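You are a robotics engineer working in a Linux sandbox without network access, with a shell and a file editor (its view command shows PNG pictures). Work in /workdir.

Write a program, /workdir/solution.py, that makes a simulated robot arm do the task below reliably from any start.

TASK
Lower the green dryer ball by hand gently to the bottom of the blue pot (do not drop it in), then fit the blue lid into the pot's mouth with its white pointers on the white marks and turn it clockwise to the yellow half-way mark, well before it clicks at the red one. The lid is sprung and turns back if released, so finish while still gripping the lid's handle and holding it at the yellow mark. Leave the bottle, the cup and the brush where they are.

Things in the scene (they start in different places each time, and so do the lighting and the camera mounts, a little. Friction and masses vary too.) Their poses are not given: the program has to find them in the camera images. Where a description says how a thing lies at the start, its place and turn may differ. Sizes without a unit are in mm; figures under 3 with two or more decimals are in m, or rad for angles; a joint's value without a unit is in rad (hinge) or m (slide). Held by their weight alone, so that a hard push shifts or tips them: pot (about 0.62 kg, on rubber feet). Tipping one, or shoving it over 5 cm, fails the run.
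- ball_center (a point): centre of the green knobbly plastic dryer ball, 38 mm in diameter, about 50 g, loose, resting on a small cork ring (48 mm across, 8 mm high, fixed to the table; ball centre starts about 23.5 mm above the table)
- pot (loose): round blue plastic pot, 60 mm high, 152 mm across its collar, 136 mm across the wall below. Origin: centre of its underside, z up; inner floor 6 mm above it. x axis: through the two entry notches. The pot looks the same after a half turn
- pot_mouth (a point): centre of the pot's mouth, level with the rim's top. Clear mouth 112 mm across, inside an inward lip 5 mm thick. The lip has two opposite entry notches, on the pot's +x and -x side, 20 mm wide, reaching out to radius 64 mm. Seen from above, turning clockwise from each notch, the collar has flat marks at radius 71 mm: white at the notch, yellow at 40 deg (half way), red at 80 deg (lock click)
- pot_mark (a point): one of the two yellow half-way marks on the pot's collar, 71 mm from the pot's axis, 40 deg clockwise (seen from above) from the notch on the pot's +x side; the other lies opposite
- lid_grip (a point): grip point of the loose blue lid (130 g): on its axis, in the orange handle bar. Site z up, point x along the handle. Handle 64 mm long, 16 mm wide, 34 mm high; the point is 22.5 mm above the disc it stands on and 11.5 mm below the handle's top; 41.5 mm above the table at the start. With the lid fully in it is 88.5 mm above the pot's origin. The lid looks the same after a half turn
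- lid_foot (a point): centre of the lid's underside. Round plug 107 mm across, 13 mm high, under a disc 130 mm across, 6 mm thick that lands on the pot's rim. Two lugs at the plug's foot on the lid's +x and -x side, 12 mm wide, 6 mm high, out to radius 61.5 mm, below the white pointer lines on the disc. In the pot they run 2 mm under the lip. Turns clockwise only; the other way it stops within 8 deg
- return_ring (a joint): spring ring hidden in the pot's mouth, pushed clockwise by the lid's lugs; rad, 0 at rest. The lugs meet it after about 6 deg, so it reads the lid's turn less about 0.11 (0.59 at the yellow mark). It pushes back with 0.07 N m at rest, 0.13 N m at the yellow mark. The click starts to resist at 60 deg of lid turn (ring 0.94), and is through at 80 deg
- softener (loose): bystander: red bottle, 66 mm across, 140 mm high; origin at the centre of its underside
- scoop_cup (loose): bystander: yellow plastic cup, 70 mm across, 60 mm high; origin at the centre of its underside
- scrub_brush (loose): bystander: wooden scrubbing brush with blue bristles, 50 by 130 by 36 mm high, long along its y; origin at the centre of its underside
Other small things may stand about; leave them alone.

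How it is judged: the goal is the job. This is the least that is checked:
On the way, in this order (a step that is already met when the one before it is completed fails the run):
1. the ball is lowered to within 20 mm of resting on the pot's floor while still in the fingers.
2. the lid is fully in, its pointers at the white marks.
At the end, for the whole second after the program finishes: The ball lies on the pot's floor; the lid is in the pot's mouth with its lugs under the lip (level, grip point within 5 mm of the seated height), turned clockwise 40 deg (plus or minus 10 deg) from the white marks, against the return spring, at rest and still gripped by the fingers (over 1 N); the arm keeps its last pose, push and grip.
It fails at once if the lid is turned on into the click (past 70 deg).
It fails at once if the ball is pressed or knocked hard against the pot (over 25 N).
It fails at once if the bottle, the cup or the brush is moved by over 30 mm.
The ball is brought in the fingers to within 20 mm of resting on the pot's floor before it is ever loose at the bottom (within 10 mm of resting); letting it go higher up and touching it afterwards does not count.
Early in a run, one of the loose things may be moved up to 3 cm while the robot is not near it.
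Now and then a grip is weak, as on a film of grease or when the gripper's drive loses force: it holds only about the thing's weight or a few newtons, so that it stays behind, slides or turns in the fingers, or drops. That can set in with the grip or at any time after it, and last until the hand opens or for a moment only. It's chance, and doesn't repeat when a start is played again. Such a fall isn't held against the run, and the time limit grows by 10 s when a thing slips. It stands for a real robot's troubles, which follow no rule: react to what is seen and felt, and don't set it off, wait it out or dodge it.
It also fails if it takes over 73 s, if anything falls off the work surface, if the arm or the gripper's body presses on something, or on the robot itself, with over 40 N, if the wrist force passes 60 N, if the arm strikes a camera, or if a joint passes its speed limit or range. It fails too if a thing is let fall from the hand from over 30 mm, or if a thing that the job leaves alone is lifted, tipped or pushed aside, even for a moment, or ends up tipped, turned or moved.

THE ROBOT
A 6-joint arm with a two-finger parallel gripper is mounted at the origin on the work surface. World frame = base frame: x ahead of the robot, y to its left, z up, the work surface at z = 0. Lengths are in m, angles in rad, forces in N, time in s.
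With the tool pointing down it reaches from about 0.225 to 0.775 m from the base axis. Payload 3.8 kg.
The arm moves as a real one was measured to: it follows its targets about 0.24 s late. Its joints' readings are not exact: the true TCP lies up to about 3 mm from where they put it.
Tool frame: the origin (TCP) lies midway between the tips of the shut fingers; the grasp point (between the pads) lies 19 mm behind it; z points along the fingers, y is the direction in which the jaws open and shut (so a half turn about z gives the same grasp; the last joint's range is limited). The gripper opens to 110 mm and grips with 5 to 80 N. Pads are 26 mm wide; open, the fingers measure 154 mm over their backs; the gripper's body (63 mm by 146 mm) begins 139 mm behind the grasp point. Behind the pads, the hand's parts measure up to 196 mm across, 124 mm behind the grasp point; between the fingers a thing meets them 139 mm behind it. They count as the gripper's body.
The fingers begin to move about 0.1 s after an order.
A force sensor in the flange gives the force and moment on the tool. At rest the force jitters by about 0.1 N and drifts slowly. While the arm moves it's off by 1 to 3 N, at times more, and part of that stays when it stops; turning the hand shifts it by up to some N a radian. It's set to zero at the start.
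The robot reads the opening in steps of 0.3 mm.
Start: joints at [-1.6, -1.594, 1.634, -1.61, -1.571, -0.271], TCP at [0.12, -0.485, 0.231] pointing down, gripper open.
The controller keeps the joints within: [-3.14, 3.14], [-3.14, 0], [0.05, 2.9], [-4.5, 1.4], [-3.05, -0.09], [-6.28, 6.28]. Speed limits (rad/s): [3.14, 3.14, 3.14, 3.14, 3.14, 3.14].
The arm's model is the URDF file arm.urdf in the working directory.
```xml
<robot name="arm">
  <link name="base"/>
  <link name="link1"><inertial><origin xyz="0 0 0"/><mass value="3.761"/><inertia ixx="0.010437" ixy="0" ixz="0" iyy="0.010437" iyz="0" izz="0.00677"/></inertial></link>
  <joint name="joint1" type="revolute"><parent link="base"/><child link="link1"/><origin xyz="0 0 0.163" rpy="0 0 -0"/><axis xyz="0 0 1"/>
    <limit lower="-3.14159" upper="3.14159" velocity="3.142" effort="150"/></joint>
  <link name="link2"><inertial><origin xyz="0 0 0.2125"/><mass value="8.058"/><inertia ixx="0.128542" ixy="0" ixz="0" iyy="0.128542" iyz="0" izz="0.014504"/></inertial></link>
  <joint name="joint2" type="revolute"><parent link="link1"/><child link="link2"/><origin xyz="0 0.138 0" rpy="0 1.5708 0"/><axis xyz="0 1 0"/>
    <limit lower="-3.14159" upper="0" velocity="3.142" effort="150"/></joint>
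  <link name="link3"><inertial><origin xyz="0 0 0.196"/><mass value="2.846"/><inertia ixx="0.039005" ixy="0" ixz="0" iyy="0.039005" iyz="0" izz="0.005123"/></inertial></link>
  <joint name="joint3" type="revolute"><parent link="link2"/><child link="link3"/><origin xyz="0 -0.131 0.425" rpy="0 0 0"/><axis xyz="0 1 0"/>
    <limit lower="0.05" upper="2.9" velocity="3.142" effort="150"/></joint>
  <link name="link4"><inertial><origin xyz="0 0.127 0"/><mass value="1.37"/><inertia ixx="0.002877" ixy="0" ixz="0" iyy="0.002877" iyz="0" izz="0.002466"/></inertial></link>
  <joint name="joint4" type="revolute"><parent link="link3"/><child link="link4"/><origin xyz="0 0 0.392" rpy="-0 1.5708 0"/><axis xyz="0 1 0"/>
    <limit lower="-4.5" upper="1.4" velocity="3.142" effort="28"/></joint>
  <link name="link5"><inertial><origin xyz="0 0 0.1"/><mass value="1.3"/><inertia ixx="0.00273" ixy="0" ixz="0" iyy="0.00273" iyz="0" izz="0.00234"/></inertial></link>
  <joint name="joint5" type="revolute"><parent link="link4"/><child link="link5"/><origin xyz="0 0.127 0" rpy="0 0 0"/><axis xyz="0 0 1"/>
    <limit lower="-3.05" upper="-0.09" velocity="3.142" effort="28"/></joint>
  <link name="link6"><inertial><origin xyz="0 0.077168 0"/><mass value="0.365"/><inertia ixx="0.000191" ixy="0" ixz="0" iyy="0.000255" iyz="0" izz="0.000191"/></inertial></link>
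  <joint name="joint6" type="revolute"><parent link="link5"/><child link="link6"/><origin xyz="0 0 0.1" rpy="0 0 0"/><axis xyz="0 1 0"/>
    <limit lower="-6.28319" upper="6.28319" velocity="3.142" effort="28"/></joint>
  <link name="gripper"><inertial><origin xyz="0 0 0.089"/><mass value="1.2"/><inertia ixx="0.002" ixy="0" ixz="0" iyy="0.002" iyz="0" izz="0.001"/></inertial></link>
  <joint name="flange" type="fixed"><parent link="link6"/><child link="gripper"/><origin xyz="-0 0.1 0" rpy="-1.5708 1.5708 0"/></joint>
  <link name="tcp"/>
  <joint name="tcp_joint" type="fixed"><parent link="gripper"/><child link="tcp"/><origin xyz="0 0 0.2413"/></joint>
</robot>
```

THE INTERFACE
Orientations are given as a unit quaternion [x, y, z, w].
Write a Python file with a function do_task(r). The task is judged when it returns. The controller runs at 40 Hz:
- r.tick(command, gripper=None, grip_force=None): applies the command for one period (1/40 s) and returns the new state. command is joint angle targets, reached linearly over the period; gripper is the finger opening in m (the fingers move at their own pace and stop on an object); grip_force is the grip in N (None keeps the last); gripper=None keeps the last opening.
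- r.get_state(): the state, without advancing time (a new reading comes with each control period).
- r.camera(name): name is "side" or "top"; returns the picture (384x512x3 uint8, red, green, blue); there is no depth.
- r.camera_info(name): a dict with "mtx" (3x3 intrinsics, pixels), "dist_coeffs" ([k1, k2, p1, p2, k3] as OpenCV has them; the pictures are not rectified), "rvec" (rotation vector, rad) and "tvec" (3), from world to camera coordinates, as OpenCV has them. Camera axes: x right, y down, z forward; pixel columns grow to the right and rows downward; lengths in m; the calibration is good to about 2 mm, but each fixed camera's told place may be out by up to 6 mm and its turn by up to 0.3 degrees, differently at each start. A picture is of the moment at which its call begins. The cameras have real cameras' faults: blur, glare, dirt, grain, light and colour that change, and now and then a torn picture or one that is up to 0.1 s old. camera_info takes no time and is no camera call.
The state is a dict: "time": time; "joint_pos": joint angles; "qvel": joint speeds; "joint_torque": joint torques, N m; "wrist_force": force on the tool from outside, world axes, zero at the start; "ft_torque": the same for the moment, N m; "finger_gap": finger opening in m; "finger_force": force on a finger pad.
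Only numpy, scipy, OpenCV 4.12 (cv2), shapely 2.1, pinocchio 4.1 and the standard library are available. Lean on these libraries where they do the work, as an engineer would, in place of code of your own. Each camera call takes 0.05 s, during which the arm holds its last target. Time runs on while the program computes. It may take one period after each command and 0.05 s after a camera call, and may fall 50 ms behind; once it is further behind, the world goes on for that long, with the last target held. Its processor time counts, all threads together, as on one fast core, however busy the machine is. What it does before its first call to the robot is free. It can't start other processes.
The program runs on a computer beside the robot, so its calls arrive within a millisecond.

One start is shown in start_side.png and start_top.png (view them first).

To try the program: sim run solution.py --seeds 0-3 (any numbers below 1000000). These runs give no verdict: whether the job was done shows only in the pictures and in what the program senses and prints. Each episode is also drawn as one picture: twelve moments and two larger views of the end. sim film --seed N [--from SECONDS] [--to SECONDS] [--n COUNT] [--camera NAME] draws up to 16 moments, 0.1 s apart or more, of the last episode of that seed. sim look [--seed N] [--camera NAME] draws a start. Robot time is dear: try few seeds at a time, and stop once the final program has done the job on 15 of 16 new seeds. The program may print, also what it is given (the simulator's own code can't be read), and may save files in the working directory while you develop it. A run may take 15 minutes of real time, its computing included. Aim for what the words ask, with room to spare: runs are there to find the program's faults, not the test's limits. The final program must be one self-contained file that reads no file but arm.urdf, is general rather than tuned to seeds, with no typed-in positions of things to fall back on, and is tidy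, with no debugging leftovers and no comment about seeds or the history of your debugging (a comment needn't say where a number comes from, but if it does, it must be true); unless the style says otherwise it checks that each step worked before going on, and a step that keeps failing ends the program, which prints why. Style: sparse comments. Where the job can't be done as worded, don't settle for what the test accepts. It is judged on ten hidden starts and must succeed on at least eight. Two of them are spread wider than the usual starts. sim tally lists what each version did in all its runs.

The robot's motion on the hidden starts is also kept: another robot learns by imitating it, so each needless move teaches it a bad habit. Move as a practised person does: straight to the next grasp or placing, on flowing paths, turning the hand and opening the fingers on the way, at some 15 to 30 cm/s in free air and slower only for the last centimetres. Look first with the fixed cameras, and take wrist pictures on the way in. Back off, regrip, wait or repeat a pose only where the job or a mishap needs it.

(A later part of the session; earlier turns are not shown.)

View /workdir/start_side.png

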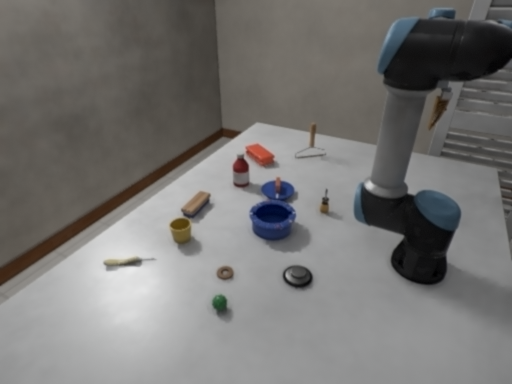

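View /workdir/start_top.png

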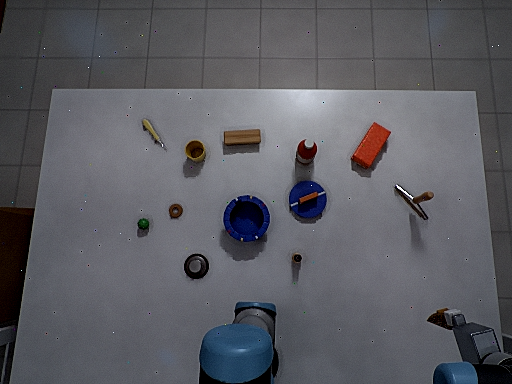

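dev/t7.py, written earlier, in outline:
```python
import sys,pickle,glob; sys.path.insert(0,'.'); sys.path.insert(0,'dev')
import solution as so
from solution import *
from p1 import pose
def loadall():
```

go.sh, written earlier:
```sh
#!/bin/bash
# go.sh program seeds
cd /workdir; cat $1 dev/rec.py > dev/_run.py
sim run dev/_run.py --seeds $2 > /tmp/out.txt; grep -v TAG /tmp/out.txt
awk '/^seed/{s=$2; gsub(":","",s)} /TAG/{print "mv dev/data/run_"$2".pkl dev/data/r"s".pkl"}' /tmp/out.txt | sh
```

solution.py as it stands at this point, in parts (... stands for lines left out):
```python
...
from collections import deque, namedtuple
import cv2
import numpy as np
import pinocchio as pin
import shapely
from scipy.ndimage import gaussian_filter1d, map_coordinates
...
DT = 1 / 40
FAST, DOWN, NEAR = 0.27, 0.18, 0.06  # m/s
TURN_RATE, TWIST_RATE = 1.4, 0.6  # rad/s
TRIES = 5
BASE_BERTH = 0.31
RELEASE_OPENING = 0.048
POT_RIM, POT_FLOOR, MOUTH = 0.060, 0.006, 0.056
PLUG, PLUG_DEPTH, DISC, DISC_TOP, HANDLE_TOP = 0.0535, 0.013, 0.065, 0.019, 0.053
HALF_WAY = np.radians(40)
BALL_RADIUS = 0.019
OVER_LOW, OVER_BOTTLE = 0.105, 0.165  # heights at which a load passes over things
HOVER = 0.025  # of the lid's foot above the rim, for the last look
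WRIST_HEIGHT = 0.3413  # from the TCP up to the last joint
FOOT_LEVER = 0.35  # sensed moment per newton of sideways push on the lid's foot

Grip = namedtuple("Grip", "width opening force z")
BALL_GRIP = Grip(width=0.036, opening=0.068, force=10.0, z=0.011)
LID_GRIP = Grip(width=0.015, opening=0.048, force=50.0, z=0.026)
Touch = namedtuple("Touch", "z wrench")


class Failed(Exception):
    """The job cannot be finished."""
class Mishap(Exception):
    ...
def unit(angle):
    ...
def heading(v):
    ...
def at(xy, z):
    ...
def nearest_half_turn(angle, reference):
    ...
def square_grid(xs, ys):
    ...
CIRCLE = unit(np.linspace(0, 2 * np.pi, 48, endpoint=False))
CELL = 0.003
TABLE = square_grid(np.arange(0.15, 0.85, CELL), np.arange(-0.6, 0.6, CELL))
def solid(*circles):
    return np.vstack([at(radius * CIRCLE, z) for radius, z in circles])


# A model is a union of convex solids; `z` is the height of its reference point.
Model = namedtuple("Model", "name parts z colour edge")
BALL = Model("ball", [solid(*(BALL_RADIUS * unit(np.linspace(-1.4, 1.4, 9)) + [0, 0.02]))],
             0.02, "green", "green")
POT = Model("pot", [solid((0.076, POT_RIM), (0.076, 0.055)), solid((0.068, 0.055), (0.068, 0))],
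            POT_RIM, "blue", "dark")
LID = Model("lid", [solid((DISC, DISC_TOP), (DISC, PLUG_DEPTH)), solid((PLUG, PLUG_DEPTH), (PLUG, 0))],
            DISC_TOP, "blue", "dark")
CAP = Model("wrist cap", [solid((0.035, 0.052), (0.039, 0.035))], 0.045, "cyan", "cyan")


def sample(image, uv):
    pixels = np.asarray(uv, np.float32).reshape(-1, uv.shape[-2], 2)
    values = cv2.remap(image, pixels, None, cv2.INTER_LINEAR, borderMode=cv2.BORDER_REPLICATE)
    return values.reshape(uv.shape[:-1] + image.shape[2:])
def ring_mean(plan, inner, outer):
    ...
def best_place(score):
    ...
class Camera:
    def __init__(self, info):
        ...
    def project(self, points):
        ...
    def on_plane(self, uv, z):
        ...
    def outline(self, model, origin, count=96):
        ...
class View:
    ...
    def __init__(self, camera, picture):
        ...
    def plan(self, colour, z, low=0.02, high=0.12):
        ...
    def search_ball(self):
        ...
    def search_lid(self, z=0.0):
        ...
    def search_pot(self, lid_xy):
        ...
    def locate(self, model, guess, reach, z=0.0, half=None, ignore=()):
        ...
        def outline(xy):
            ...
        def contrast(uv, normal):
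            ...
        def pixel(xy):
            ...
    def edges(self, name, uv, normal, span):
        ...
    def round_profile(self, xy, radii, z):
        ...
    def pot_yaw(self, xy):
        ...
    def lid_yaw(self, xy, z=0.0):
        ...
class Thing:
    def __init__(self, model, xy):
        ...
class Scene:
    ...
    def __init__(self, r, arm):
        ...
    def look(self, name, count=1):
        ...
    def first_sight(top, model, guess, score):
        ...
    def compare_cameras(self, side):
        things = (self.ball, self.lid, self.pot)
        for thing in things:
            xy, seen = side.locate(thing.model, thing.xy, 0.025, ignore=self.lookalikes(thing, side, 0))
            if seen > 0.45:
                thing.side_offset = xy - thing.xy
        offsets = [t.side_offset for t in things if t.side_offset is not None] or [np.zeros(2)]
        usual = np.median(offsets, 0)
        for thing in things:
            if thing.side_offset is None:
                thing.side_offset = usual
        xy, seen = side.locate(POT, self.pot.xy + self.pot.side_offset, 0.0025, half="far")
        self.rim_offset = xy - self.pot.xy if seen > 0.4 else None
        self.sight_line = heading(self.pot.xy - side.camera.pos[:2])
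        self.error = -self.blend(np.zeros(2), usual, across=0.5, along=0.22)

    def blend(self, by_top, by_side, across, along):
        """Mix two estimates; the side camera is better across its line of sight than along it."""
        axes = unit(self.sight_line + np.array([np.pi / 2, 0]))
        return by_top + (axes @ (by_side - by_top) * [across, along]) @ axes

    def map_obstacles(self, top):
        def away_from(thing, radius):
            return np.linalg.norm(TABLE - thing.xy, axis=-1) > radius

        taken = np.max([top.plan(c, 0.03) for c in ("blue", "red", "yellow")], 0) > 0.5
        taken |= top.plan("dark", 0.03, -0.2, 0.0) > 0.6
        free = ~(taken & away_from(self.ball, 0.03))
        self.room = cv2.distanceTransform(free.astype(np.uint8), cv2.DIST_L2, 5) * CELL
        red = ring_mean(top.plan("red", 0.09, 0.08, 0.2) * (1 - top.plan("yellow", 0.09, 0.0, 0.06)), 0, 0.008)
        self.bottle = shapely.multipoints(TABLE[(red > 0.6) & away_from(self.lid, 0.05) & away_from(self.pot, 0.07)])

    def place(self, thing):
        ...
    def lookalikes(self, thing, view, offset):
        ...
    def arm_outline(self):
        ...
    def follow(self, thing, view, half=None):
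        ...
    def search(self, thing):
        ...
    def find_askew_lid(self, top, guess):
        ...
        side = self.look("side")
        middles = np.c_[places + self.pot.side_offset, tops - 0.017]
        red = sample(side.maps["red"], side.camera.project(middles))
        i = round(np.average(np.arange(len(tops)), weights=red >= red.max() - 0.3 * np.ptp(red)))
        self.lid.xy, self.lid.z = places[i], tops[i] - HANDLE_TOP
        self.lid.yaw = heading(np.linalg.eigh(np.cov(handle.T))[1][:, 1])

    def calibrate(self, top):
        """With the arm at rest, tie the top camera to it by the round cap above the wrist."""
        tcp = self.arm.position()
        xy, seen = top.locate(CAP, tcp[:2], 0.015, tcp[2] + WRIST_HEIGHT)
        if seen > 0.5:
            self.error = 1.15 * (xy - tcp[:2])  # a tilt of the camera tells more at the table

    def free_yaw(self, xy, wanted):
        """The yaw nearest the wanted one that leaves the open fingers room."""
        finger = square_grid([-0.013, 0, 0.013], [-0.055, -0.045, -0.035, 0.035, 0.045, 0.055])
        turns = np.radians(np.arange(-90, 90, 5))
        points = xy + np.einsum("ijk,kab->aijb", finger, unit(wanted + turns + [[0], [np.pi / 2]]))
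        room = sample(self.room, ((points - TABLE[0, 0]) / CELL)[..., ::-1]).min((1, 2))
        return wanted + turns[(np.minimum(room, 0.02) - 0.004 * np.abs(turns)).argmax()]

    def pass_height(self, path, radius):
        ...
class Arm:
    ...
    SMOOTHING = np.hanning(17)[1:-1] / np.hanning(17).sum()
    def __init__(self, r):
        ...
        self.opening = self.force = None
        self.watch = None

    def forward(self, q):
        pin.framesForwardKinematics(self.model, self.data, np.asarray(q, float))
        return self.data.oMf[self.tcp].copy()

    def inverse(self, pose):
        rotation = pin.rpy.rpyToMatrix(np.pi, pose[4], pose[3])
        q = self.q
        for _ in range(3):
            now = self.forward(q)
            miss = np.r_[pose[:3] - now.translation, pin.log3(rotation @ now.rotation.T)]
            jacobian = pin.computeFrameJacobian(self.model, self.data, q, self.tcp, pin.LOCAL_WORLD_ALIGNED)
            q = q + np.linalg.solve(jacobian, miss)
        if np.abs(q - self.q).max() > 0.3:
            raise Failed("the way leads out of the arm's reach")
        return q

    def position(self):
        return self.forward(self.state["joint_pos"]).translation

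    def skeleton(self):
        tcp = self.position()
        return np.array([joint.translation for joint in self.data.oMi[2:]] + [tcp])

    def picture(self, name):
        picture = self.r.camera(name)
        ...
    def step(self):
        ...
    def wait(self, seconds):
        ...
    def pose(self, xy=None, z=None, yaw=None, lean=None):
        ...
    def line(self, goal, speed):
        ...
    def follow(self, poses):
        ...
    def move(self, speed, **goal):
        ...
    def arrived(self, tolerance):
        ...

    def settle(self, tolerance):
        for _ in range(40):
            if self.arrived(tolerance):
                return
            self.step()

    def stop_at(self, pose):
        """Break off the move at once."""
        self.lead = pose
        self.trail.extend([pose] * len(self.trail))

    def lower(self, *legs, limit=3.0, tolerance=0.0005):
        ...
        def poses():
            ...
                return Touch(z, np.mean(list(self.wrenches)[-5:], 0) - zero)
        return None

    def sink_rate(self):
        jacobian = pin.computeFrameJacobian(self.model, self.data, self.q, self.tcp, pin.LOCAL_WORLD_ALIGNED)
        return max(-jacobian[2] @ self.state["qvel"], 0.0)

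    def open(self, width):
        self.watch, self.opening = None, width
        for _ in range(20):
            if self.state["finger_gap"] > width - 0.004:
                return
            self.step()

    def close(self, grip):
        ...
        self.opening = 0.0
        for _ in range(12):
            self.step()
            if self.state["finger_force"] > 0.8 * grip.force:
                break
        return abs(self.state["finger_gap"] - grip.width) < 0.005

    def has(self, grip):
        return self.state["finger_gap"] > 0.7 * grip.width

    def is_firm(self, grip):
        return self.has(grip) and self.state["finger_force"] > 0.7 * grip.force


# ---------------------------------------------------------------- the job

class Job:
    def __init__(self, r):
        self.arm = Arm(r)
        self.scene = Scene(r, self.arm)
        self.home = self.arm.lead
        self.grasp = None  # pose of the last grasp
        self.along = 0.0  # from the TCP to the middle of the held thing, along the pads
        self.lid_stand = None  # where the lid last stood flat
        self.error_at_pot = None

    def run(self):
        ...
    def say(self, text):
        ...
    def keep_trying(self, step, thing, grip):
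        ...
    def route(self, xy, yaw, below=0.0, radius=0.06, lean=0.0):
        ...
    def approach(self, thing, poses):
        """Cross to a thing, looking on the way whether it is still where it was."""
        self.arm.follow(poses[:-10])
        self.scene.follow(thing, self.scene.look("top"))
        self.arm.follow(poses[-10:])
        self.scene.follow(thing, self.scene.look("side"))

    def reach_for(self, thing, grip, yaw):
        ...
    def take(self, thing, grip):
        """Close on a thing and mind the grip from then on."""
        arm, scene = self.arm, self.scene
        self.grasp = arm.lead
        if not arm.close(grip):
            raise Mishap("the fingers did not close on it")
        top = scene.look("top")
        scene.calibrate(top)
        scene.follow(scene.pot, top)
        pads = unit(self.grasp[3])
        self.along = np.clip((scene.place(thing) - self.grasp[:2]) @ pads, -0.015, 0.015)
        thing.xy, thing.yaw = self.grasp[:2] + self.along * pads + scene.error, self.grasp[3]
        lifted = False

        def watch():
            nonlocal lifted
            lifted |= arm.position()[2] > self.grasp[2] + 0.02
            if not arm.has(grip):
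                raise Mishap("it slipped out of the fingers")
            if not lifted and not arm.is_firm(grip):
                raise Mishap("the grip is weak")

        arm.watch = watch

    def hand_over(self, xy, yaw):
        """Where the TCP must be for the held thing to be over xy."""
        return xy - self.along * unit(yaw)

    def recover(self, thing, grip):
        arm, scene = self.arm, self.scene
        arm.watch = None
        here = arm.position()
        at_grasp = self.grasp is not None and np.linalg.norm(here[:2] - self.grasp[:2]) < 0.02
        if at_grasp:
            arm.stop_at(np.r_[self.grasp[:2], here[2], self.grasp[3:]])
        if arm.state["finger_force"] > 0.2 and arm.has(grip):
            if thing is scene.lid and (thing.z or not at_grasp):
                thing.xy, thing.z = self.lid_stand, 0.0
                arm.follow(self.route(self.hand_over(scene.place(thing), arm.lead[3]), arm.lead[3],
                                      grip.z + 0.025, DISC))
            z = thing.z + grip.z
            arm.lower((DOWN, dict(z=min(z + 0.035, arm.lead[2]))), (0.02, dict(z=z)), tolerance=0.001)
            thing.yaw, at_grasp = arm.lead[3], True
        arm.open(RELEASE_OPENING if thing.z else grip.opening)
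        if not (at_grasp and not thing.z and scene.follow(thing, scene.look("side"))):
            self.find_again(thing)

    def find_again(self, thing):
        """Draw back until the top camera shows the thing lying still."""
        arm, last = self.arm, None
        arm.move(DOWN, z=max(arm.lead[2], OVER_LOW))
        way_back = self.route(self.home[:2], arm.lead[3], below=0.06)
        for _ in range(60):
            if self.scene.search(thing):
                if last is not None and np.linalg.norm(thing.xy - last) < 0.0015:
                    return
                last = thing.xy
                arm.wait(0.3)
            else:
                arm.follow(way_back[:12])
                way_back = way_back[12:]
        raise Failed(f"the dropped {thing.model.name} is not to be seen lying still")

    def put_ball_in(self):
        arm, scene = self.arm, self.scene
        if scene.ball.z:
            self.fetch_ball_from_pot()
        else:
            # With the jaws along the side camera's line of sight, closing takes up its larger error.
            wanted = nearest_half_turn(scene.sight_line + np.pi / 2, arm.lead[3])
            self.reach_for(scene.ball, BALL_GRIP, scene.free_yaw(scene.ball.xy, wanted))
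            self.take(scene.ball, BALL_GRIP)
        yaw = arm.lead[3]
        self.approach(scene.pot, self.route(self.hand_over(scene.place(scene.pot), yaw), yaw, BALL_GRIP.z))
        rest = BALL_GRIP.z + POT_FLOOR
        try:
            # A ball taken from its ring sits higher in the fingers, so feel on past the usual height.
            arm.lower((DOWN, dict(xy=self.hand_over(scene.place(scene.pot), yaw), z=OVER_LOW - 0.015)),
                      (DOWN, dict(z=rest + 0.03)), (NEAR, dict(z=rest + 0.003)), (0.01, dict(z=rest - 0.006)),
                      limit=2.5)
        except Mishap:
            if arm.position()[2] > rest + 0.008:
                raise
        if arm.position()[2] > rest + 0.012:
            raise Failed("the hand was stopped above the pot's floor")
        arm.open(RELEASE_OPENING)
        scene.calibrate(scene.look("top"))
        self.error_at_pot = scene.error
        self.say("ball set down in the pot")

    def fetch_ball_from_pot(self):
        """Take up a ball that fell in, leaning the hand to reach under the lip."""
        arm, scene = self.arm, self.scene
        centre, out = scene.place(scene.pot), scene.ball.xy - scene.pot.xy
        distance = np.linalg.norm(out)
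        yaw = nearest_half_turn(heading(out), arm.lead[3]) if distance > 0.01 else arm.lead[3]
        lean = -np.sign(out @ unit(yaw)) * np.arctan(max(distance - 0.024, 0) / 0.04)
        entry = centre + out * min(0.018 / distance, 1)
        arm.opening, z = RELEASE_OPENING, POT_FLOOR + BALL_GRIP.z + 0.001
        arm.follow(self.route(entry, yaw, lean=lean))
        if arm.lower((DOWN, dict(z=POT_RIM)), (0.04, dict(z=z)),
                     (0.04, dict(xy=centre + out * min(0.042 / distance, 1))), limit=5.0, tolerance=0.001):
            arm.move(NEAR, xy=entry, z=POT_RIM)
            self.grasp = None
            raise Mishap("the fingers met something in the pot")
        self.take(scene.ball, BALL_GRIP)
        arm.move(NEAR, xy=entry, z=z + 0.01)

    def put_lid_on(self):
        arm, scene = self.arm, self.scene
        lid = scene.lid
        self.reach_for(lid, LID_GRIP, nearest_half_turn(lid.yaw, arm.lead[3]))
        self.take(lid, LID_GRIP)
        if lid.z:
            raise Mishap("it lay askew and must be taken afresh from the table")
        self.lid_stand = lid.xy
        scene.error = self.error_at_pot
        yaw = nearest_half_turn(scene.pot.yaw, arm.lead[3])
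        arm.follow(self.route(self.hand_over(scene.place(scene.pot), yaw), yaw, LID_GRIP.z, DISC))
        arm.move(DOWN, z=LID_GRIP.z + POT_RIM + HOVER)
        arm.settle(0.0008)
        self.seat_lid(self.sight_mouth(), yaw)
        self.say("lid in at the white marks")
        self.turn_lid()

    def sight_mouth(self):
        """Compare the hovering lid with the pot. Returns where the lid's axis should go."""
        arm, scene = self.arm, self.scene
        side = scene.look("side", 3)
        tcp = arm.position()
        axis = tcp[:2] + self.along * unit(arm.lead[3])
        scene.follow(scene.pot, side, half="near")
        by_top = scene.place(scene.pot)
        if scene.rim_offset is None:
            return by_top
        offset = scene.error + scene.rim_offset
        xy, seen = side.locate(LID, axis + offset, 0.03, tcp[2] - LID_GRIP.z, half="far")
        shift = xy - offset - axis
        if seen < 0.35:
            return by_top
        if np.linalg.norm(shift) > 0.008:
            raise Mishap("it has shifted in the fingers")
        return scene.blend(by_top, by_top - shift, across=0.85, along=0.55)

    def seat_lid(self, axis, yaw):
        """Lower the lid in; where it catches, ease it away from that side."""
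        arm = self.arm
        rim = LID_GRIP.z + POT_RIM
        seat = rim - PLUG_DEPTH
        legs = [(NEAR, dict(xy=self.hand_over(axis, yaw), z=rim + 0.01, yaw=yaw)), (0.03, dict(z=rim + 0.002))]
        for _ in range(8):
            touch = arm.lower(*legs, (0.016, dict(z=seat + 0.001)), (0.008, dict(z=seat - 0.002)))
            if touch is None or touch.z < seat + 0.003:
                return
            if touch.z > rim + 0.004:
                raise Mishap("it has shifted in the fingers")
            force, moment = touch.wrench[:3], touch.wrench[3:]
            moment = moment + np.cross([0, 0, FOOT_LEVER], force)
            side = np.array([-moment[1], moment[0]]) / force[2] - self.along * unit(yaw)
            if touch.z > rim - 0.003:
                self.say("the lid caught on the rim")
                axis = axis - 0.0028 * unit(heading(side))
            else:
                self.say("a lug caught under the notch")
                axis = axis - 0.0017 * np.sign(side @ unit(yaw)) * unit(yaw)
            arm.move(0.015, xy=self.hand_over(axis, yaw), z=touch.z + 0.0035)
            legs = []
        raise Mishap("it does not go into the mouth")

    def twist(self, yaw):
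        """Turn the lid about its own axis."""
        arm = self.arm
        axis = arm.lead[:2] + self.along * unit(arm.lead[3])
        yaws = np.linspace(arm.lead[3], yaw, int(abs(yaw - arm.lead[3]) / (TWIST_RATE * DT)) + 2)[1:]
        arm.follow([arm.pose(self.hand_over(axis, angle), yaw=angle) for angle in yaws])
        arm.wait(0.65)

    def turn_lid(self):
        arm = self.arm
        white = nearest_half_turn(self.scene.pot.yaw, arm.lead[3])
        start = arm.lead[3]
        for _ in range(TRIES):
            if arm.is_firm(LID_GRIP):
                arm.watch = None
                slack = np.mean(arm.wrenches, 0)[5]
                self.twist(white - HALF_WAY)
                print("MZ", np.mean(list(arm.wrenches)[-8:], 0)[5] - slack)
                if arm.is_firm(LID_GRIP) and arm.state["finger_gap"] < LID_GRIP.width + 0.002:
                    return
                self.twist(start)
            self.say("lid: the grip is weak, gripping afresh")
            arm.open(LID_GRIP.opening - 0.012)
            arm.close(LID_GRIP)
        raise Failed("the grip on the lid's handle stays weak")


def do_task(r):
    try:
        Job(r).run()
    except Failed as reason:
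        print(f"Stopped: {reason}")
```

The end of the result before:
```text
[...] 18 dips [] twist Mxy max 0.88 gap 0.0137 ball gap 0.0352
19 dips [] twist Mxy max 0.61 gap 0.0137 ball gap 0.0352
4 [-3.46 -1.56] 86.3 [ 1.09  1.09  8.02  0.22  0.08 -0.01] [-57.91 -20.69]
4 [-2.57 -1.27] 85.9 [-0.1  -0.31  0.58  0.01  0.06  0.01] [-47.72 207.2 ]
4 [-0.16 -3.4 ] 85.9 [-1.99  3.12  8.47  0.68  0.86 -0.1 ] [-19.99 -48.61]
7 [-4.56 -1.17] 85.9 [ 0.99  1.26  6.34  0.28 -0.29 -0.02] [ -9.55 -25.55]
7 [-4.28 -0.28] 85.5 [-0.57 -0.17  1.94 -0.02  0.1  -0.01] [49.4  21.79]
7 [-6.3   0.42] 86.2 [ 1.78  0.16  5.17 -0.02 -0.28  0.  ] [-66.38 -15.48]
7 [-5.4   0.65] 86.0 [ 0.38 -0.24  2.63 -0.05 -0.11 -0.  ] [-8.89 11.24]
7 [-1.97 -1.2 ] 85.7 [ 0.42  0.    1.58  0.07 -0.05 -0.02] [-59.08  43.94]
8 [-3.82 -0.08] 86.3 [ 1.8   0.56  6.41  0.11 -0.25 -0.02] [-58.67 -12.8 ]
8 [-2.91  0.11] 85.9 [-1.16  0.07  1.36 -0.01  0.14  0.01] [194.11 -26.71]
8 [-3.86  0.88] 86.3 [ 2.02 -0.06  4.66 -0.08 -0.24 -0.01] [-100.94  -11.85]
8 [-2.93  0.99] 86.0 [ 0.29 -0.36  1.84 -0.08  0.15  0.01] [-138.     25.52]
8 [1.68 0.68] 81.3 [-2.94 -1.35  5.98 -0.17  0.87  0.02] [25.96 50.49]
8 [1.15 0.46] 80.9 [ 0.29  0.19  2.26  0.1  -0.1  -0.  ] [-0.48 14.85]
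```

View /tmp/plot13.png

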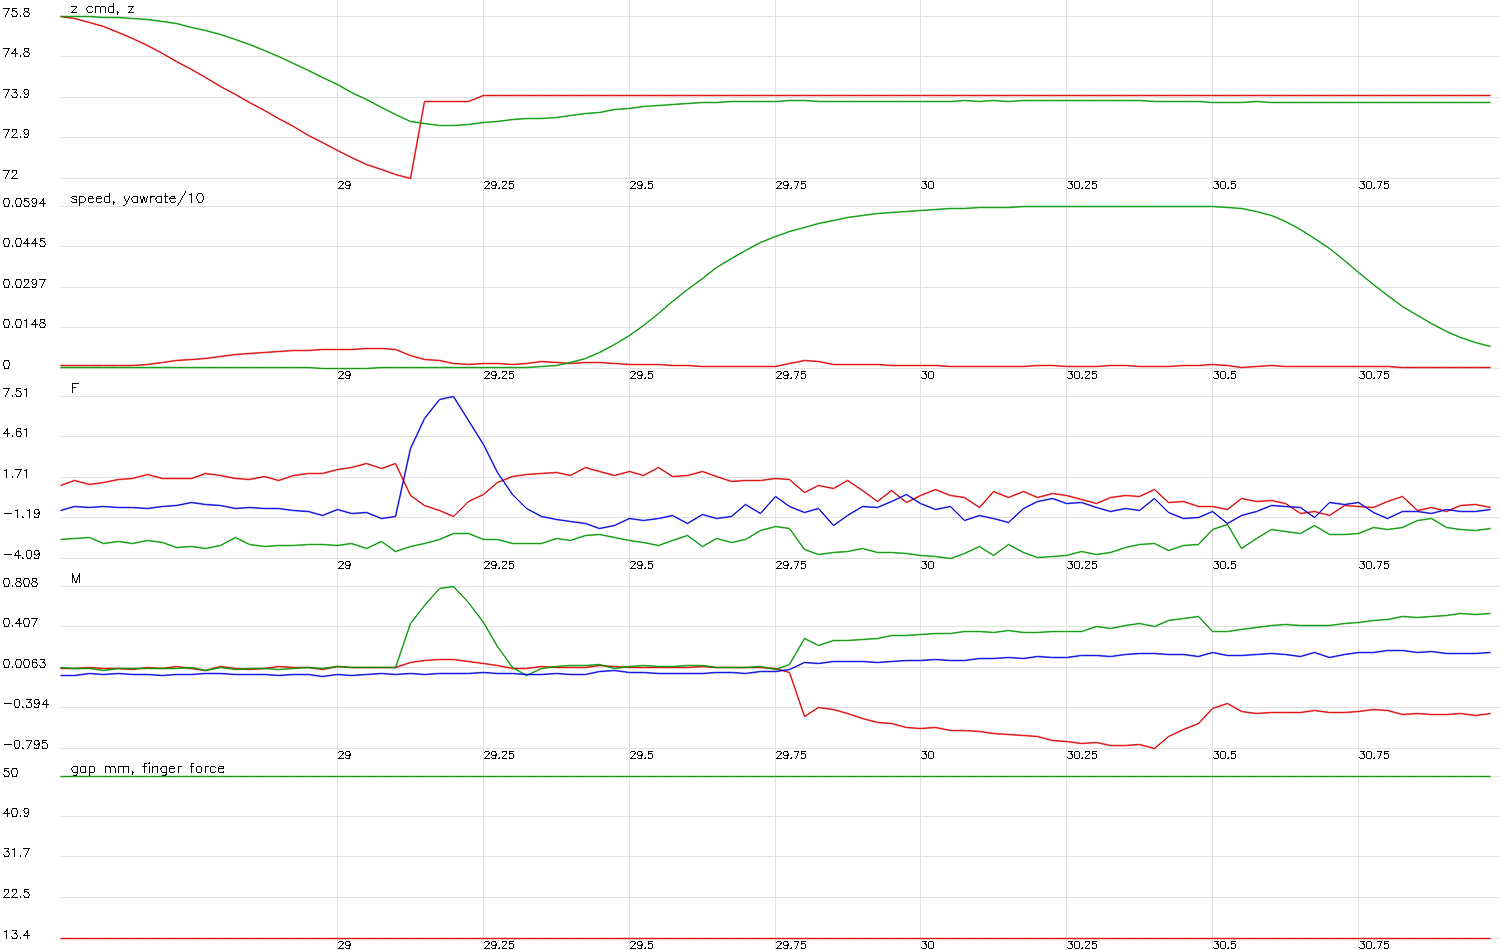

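```bash
cd /workdir; cat > dev/t9.py <<'E'
import sys; sys.path.insert(0,'dev')
from t7 import *
for D in loadall():
    P=D['P']; N=D['N']; c=D['c']['top']; o=[]
    for k in (6,N['cal'][0]):
        n,st,im=P[k]; assert n=='top'; x=pose(st['joint_pos']); xy,seen=View(c,im).locate(CAP,x[:2],.04,x[2]+WRIST_HEIGHT); o.append(xy-x[:2])
        if k==6: v=(pose(st['joint_pos']+st['qvel']*.01)-x)[:2]*100; s0=seen
    u=v/np.linalg.norm(v); print(D['s'],v*100,'%.2f'%s0,'along/perp diff',np.array([u,[-u[1],u[0]]])@(o[0]-o[1])*1e3, 'ball yaw %.0f'%(np.degrees(N['pre_ball'][1][3])%180))
E
python3 dev/t9.py
```

```text
4 [12.5 23.4] 0.83 along/perp diff [-0.5  1.1] ball yaw 24
7 [11.  23.9] 1.00 along/perp diff [0.6 0.9] ball yaw 171
8 [21.7 14. ] 0.92 along/perp diff [0.2 1.2] ball yaw 22
9 [21.6 14.7] 0.93 along/perp diff [-0.1  0.3] ball yaw 23
10 [ 7.1 25.3] 0.83 along/perp diff [-1.3  0.8] ball yaw 28
11 [22.1 13.1] 0.90 along/perp diff [ 1.6 -1. ] ball yaw 24
12 [15.6 21.7] 0.89 along/perp diff [-1.2  0.8] ball yaw 23
13 [11. 24.] 0.98 along/perp diff [1.2 0.2] ball yaw 43
14 [21.1 14.4] 0.95 along/perp diff [ 0.9 -0.5] ball yaw 158
15 [19.6 17.2] 0.96 along/perp diff [1.5 0.1] ball yaw 21
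16 [12.5 23.5] 0.91 along/perp diff [-0.3  1. ] ball yaw 30
17 [23.6  2.3] 0.60 along/perp diff [ 2.  -2.5] ball yaw 31
18 [20.4 15.9] 0.84 along/perp diff [3.4 0.9] ball yaw 9
19 [19.8 16.6] 0.92 along/perp diff [2.7 1.1] ball yaw 89
```

```bash
cd /workdir; python3 - <<'E'
exec(open('dev/ed.py').read())
rep("solid((0.035, 0.052), (0.039, 0.035))","solid((0.035, 0.052), (0.039, 0.032))")
rep("force=10.0, z=0.011)","force=8.0, z=0.0115)")
rep("FOOT_LEVER = 0.35","LID_DROOP = 0.0015  # the held lid looks this much lower than it was taken (soft pads, blur)\nFOOT_LEVER = 0.35")
between("        xy, seen = side.locate(POT, self.pot.xy + self.pot","    def blend",'''        self.sight_line = heading(self.pot.xy - side.camera.pos[:2])
        self.error = -self.blend(np.zeros(2), usual, across=0.5, along=0.22)
        # Only the far edge of the held lid will show, so range is taken from the pot's far edge too.
        xy, seen = side.locate(POT, self.pot.xy + self.pot.side_offset, 0.0025, half="far")
        self.rim_offset = self.blend(self.pot.side_offset, xy - self.pot.xy, 0, 1) if seen > 0.4 else None

''')
between("    def blend","    def map_obstacles",'''    def blend(self, first, second, across, along):
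        """Mix in shares of a second estimate, across and along the side camera's line of sight."""
        axes = unit(self.sight_line + np.array([np.pi / 2, 0]))
        return first + (axes @ (second - first) * [across, along]) @ axes

''')
between("    def calibrate","    def free_yaw",'''    def calibrate(self, top):
        """Tie the top camera to the arm by the round cap above the wrist."""
        tcp, velocity = self.arm.position(), self.arm.velocity()[:2]
        xy, seen = top.locate(CAP, tcp[:2], 0.04, tcp[2] + WRIST_HEIGHT)
        change, ahead = xy - tcp[:2] - self.error, unit(heading(velocity))
        if np.linalg.norm(velocity) > 0.02 and abs(change @ ahead) > 0.008:  # an old picture
            change -= (change @ ahead) * ahead
        if seen > 0.55 and np.linalg.norm(change) < 0.02:
            self.error = self.error + change

''')
rep('''            jacobian = pin.computeFrameJacobian(self.model, self.data, q, self.tcp, pin.LOCAL_WORLD_ALIGNED)
            q = q + np.linalg.solve(jacobian, miss)''','''            q = q + np.linalg.solve(self.jacobian(q), miss)''')
rep('''    def inverse(self''','''    def jacobian(self, q):
        return pin.computeFrameJacobian(self.model, self.data, q, self.tcp, pin.LOCAL_WORLD_ALIGNED)

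    def inverse(self''')
rep('''    def skeleton(self''','''    def velocity(self):
        return self.jacobian(np.asarray(self.state["joint_pos"], float))[:3] @ self.state["qvel"]

    def skeleton(self''')
between("    def stop_at","    def open(self",'''    def hold_height(self, z):
        """Change the height at once, without smoothing."""
        self.lead = self.pose(z=z)
        self.trail.extend([np.r_[pose[:2], z, pose[3:]] for pose in self.trail])

    def brake(self):
        """Stop rising or sinking as fast as the arm's lag allows. Returns the height."""
        z = self.position()[2]
        self.hold_height(z - np.clip(0.3 * self.velocity()[2], -0.02, 0.0))
        self.wait(4 * DT)
        self.hold_height(z + 0.0006)
        return z

    def lower(self, *legs, limit=3.0, tolerance=0.0005):
        """Follow (speed, goal) legs down, and stop on touching something. Returns the touch or None."""
        def poses():
            for speed, goal in legs:
                yield from self.line(self.pose(**goal), speed)
            for _ in range(40):
                if not self.arrived(tolerance):
                    yield self.lead

        for self.lead in poses():
            self.step()
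            zero = np.median(list(self.wrenches)[:-3], 0)  # the sensor's own zero wanders
            if self.wrenches[-1][2] - zero[2] > limit + 30 * np.linalg.norm(self.velocity()):
                z = self.brake()
                return Touch(z, np.mean(list(self.wrenches)[-5:], 0) - zero)
        return None

''')
between("    def has(self","# ---------------------------------------------------------------- the job",'''    def holds(self, grip):
        return self.opening == 0 and self.state["finger_gap"] > 0.7 * grip.width

    def holds_firmly(self, grip):
        return self.holds(grip) and self.state["finger_force"] > 0.75 * grip.force


''')
rep("        self.error_at_pot = None\n","        self.grip_faltered = False\n        self.error_at_pot = None\n")
rep('''        self.scene.follow(thing, self.scene.look("top"))
        self.arm.follow(poses[-10:])''','''        top = self.scene.look("top")
        self.scene.calibrate(top)
        self.scene.follow(thing, top)
        self.arm.follow(poses[-10:])''')
between("        lifted = False\n","    def hand_over",'''        lifted = self.grip_faltered = False

        def watch():
            nonlocal lifted
            lifted |= arm.position()[2] > self.grasp[2] + 0.02
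            self.grip_faltered |= not arm.holds_firmly(grip)
            if not arm.holds(grip):
                raise Mishap("it slipped out of the fingers")
            if self.grip_faltered and not lifted:
                raise Mishap("the grip is weak")

        arm.watch = watch

''')
between("    def recover","    def find_again",'''    def recover(self, thing, grip):
        """Leave the thing standing free, with its place known."""
        arm, scene = self.arm, self.scene
        arm.watch = None
        at_grasp = self.grasp is not None and np.linalg.norm(arm.position()[:2] - self.grasp[:2]) < 0.02
        if at_grasp:
            arm.lead = arm.pose(self.grasp[:2], yaw=self.grasp[3])
        if not arm.holds(grip):
            arm.opening = RELEASE_OPENING
        arm.brake()
        if arm.holds(grip):
            if thing is scene.lid and (thing.z or not at_grasp):
                thing.xy, thing.yaw, thing.z = self.lid_stand, arm.lead[3], 0.0
                arm.follow(self.route(self.hand_over(scene.place(thing), thing.yaw), thing.yaw,
                                      grip.z + 0.025, DISC))
            z = thing.z + grip.z
            arm.lower((DOWN, dict(z=min(z + 0.035, arm.lead[2]))), (0.02, dict(z=z)), tolerance=0.001)
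            known = arm.holds(grip) and abs(arm.state["finger_gap"] - grip.width) < 0.005
            arm.open(RELEASE_OPENING if thing.z else grip.opening)
            if known and not thing.z:
                return
        if at_grasp and not thing.z:
            arm.move(DOWN, z=max(arm.lead[2], OVER_LOW - 0.015))
            arm.settle(0.01)
            if scene.follow(thing, scene.look("side")):
                return
        self.find_again(thing)

''')
between("        yaw = arm.lead[3]\n        self.approach(scene.pot","        arm.open(RELEASE_OPENING)\n        scene.calibrate",'''        self.approach(scene.pot, self.route(self.hand_over(scene.place(scene.pot), arm.lead[3]),
                                            arm.lead[3], BALL_GRIP.z))
        self.lower_ball()
''')
rep('''    def fetch_ball_from_pot''','''    def lower_ball(self):
        arm, scene = self.arm, self.scene
        rest, over = BALL_GRIP.z + POT_FLOOR, OVER_LOW - 0.015
        for _ in range(2):
            # A ball taken from its ring sits higher in the fingers, so feel on past the usual height.
            touch = arm.lower((DOWN, dict(xy=self.hand_over(scene.place(scene.pot), arm.lead[3]), z=over)),
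                              (0.13, dict(z=rest + 0.025)), (0.05, dict(z=rest + 0.004)),
                              (0.008, dict(z=rest - 0.007)), limit=2.5)
            if touch is None or touch.z < rest + 0.02:
                return
            self.say("the hand met something on the way into the pot")
            arm.move(DOWN, z=OVER_LOW + BALL_GRIP.z)
            arm.settle(0.01)
            scene.follow(scene.pot, scene.look("side"))
        raise Failed("the hand cannot get down to the pot's floor")

    def fetch_ball_from_pot''')
rep('''        self.lid_stand = lid.xy
''','''        self.lid_stand = lid.xy
''')
rep("tcp[2] - LID_GRIP.z, half","tcp[2] - LID_GRIP.z - LID_DROOP, half")
rep("across=0.85, along=0.55","across=0.8, along=0.6")
rep('''        for _ in range(8):
            touch = arm.lower(*legs, (0.016, dict(z=seat + 0.001)), (0.008, dict(z=seat - 0.002)))''','''        for _ in range(7):
            touch = arm.lower(*legs, (0.018, dict(z=seat + 0.003)), (0.007, dict(z=seat - 0.004)))''')
rep("            if touch.z > rim + 0.004:","            if self.grip_faltered or touch.z > rim + 0.004:")
between("    def twist","def do_task",'''    def twist(self, yaw):
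        """Poses that turn the lid about its own axis and let it come to rest."""
        arm = self.arm
        axis = arm.lead[:2] + self.along * unit(arm.lead[3])
        yaws = np.linspace(arm.lead[3], yaw, int(abs(yaw - arm.lead[3]) / (TWIST_RATE * DT)) + 2)[1:]
        return [arm.pose(self.hand_over(axis, angle), yaw=angle) for angle in np.pad(yaws, (0, 34), "edge")]

    def turn_lid(self):
        arm = self.arm
        arm.watch, white = None, arm.lead[3]
        for _ in range(TRIES):
            for pose in self.twist(white - HALF_WAY):
                if not arm.holds_firmly(LID_GRIP):
                    break
                arm.follow([pose])
            else:
                return
            self.say("lid: the grip is weak, gripping afresh at the white marks")
            if arm.lead[3] != white:
                arm.follow(self.twist(white)[:-12])
            arm.open(LID_GRIP.opening)
            arm.close(LID_GRIP)
        raise Failed("the grip on the lid's handle stays weak")


''')
save()
E
cat > dev/audit.py <<'E'

NOTES={}
_run=Job.run; _fol=Scene.follow; _take=Job.take
def fol(self,thing,view,**k):
    o=thing.xy.copy(); ok=_fol(self,thing,view,**k)
    if np.linalg.norm(thing.xy-o)>.003: print('  %.1f moved'%self.arm.state['time'],thing.model.name,'top' if view.camera is self.cameras['top'] else 'side',np.round((thing.xy-o)*1e3,1))
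    return ok
Scene.follow=fol
def take(self,thing,grip):
    _take(self,thing,grip); print('  %s along %.1f'%(thing.model.name,self.along*1e3))
Job.take=take
def run(self):
    _run(self); arm,S=self.arm,self.scene; NOTES['end']=len(arm.r.log); NOTES['end_pic']=len(arm.r.pics); S.look('side',3); arm.wait(.3)
    x=arm.forward(arm.state['joint_pos']); yaw=heading(x.rotation[:,0]); NOTES.update(pot=S.pot.xy,pot_yaw=S.pot.yaw,side_offset=S.pot.side_offset)
    if not AUDIT: return
    arm.follow(self.twist(arm.lead[3]+HALF_WAY)[:-14]); arm.open(.05); arm.follow(self.route(np.array([.3,-.3]),arm.lead[3],.06)); arm.wait(.3)
    top=S.look('top'); xy,seen=top.locate(POT,S.pot.xy,.02); py=top.pot_yaw(xy)
    NOTES['final_yaw']=py
    print('  AUDIT pot shift',np.round((xy-S.pot.xy)*1e3,1),'seen %.2f'%seen,'pot turn %.1f'%np.degrees(nearest_half_turn(py,S.pot.yaw)-S.pot.yaw),'lid turn %.1f'%np.degrees(nearest_half_turn(py,yaw)-yaw),'z %.1f'%(x.translation[2]*1e3))
Job.run=run
E
(cat solution.py; echo "AUDIT=1"; cat dev/audit.py) > dev/p3.py; dev/go.sh dev/p3.py 20-27 | grep -v -e drawn -e printed
```

```text
seed 20: ran (22.77 s, 0.15 s of it while the program computed)
  peaks (forces smoothed over 0.04 s; joint_speed as a share of its limit): {'wrist_N': 10.56, 'joint_speed': 0.58}
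      ball along -0.3
      5.5 moved pot top [-19.   -9.4]
      7.8 s: ball set down in the pot
      lid along -0.8
     15.2 s: lid in at the white marks
     17.2 s: done: holding the lid at the yellow mark
      AUDIT pot shift [-0.5 -1.5] seen 0.95 pot turn -1.5 lid turn 24.0 z 74.0
seed 21: ran (24.73 s, 0.13 s of it while the program computed)
  peaks (forces smoothed over 0.04 s; joint_speed as a share of its limit): {'wrist_N': 6.31, 'joint_speed': 0.59}
      ball along -1.0
      7.4 s: ball set down in the pot
      8.9 moved lid side [21.2 -1.4]
      lid along 1.0
     14.3 s: a lug caught under the notch
     15.3 s: a lug caught under the notch
     16.8 s: lid in at the white marks
     18.9 s: done: holding the lid at the yellow mark
      AUDIT pot shift [-1.   0.5] seen 0.93 pot turn 0.0 lid turn 40.0 z 74.3
seed 22: ran (23.64 s, 0.12 s of it while the program computed)
  peaks (forces smoothed over 0.04 s; joint_speed as a share of its limit): {'wrist_N': 7.64, 'joint_speed': 0.41}
      ball along 1.9
      5.2 moved pot top [-10.3  12. ]
      7.6 s: ball set down in the pot
      lid along -0.2
     15.5 s: lid in at the white marks
     17.5 s: done: holding the lid at the yellow mark
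      AUDIT pot shift [-0.3 -0.1] seen 0.93 pot turn 0.0 lid turn 40.0 z 73.8
seed 23: ran (26.53 s, 0.13 s of it while the program computed)
  peaks (forces smoothed over 0.04 s; joint_speed as a share of its limit): {'wrist_N': 9.86, 'joint_speed': 0.51}
      ball along -0.3
      9.1 s: ball set down in the pot
      11.1 moved lid side [-14.2  -9.7]
      lid along 2.9
     17.9 s: lid in at the white marks
     20.0 s: done: holding the lid at the yellow mark
      AUDIT pot shift [ 0. -0.] seen 0.93 pot turn 0.0 lid turn 40.0 z 73.6
seed 24: ran (23.36 s, 0.11 s of it while the program computed)
  peaks (forces smoothed over 0.04 s; joint_speed as a share of its limit): {'wrist_N': 6.29, 'joint_speed': 0.44}
      4.6 moved pot top [23.5 -1.4]
      ball along -3.6
      8.1 s: ball set down in the pot
      lid along -0.2
     15.5 s: lid in at the white marks
     17.5 s: done: holding the lid at the yellow mark
      AUDIT pot shift [0.5 1.2] seen 0.93 pot turn -1.0 lid turn 39.0 z 73.8
seed 25: ran (45.64 s, 0.12 s of it while the program computed)
  peaks (forces smoothed over 0.04 s; joint_speed as a share of its limit): {'wrist_N': 5.75, 'joint_speed': 0.54}
      ball along 1.6
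      9.5 s: ball set down in the pot
      10.9 moved lid side [-12.2  13.6]
      lid along 0.3
     14.8 s: lid: it has shifted in the fingers
      lid along 1.6
     21.2 s: lid: it has shifted in the fingers
      lid along 1.6
     27.7 s: lid: it has shifted in the fingers
      lid along 1.7
     34.1 s: lid: it has shifted in the fingers
      lid along 2.1
     40.5 s: lid: it has shifted in the fingers
    Stopped: the lid could not be placed in 5 tries
seed 26: ran (23.64 s, 0.12 s of it while the program computed)
  peaks (forces smoothed over 0.04 s; joint_speed as a share of its limit): {'wrist_N': 10.47, 'joint_speed': 0.42}
      3.9 moved pot top [-27.7   1.8]
      ball along 1.0
      7.3 s: ball set down in the pot
      lid along 2.2
     16.1 s: lid in at the white marks
     18.1 s: done: holding the lid at the yellow mark
      AUDIT pot shift [ 0. -0.] seen 0.93 pot turn -0.0 lid turn 40.0 z 74.0
seed 27: ran (27.9 s, 0.15 s of it while the program computed)
  peaks (forces smoothed over 0.04 s; joint_speed as a share of its limit): {'wrist_N': 5.51, 'joint_speed': 0.42}
      5.6 moved pot top [ 13.8 -16.1]
      ball along 0.1
      9.9 s: ball set down in the pot
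      lid along 0.4
     13.2 s: lid: the grip is weak
      lid along 0.7
     18.2 s: a lug caught under the notch
     19.8 s: lid in at the white marks
     21.8 s: done: holding the lid at the yellow mark
      AUDIT pot shift [1. 2.] seen 0.92 pot turn -2.5 lid turn 37.5 z 73.4
8 run
```

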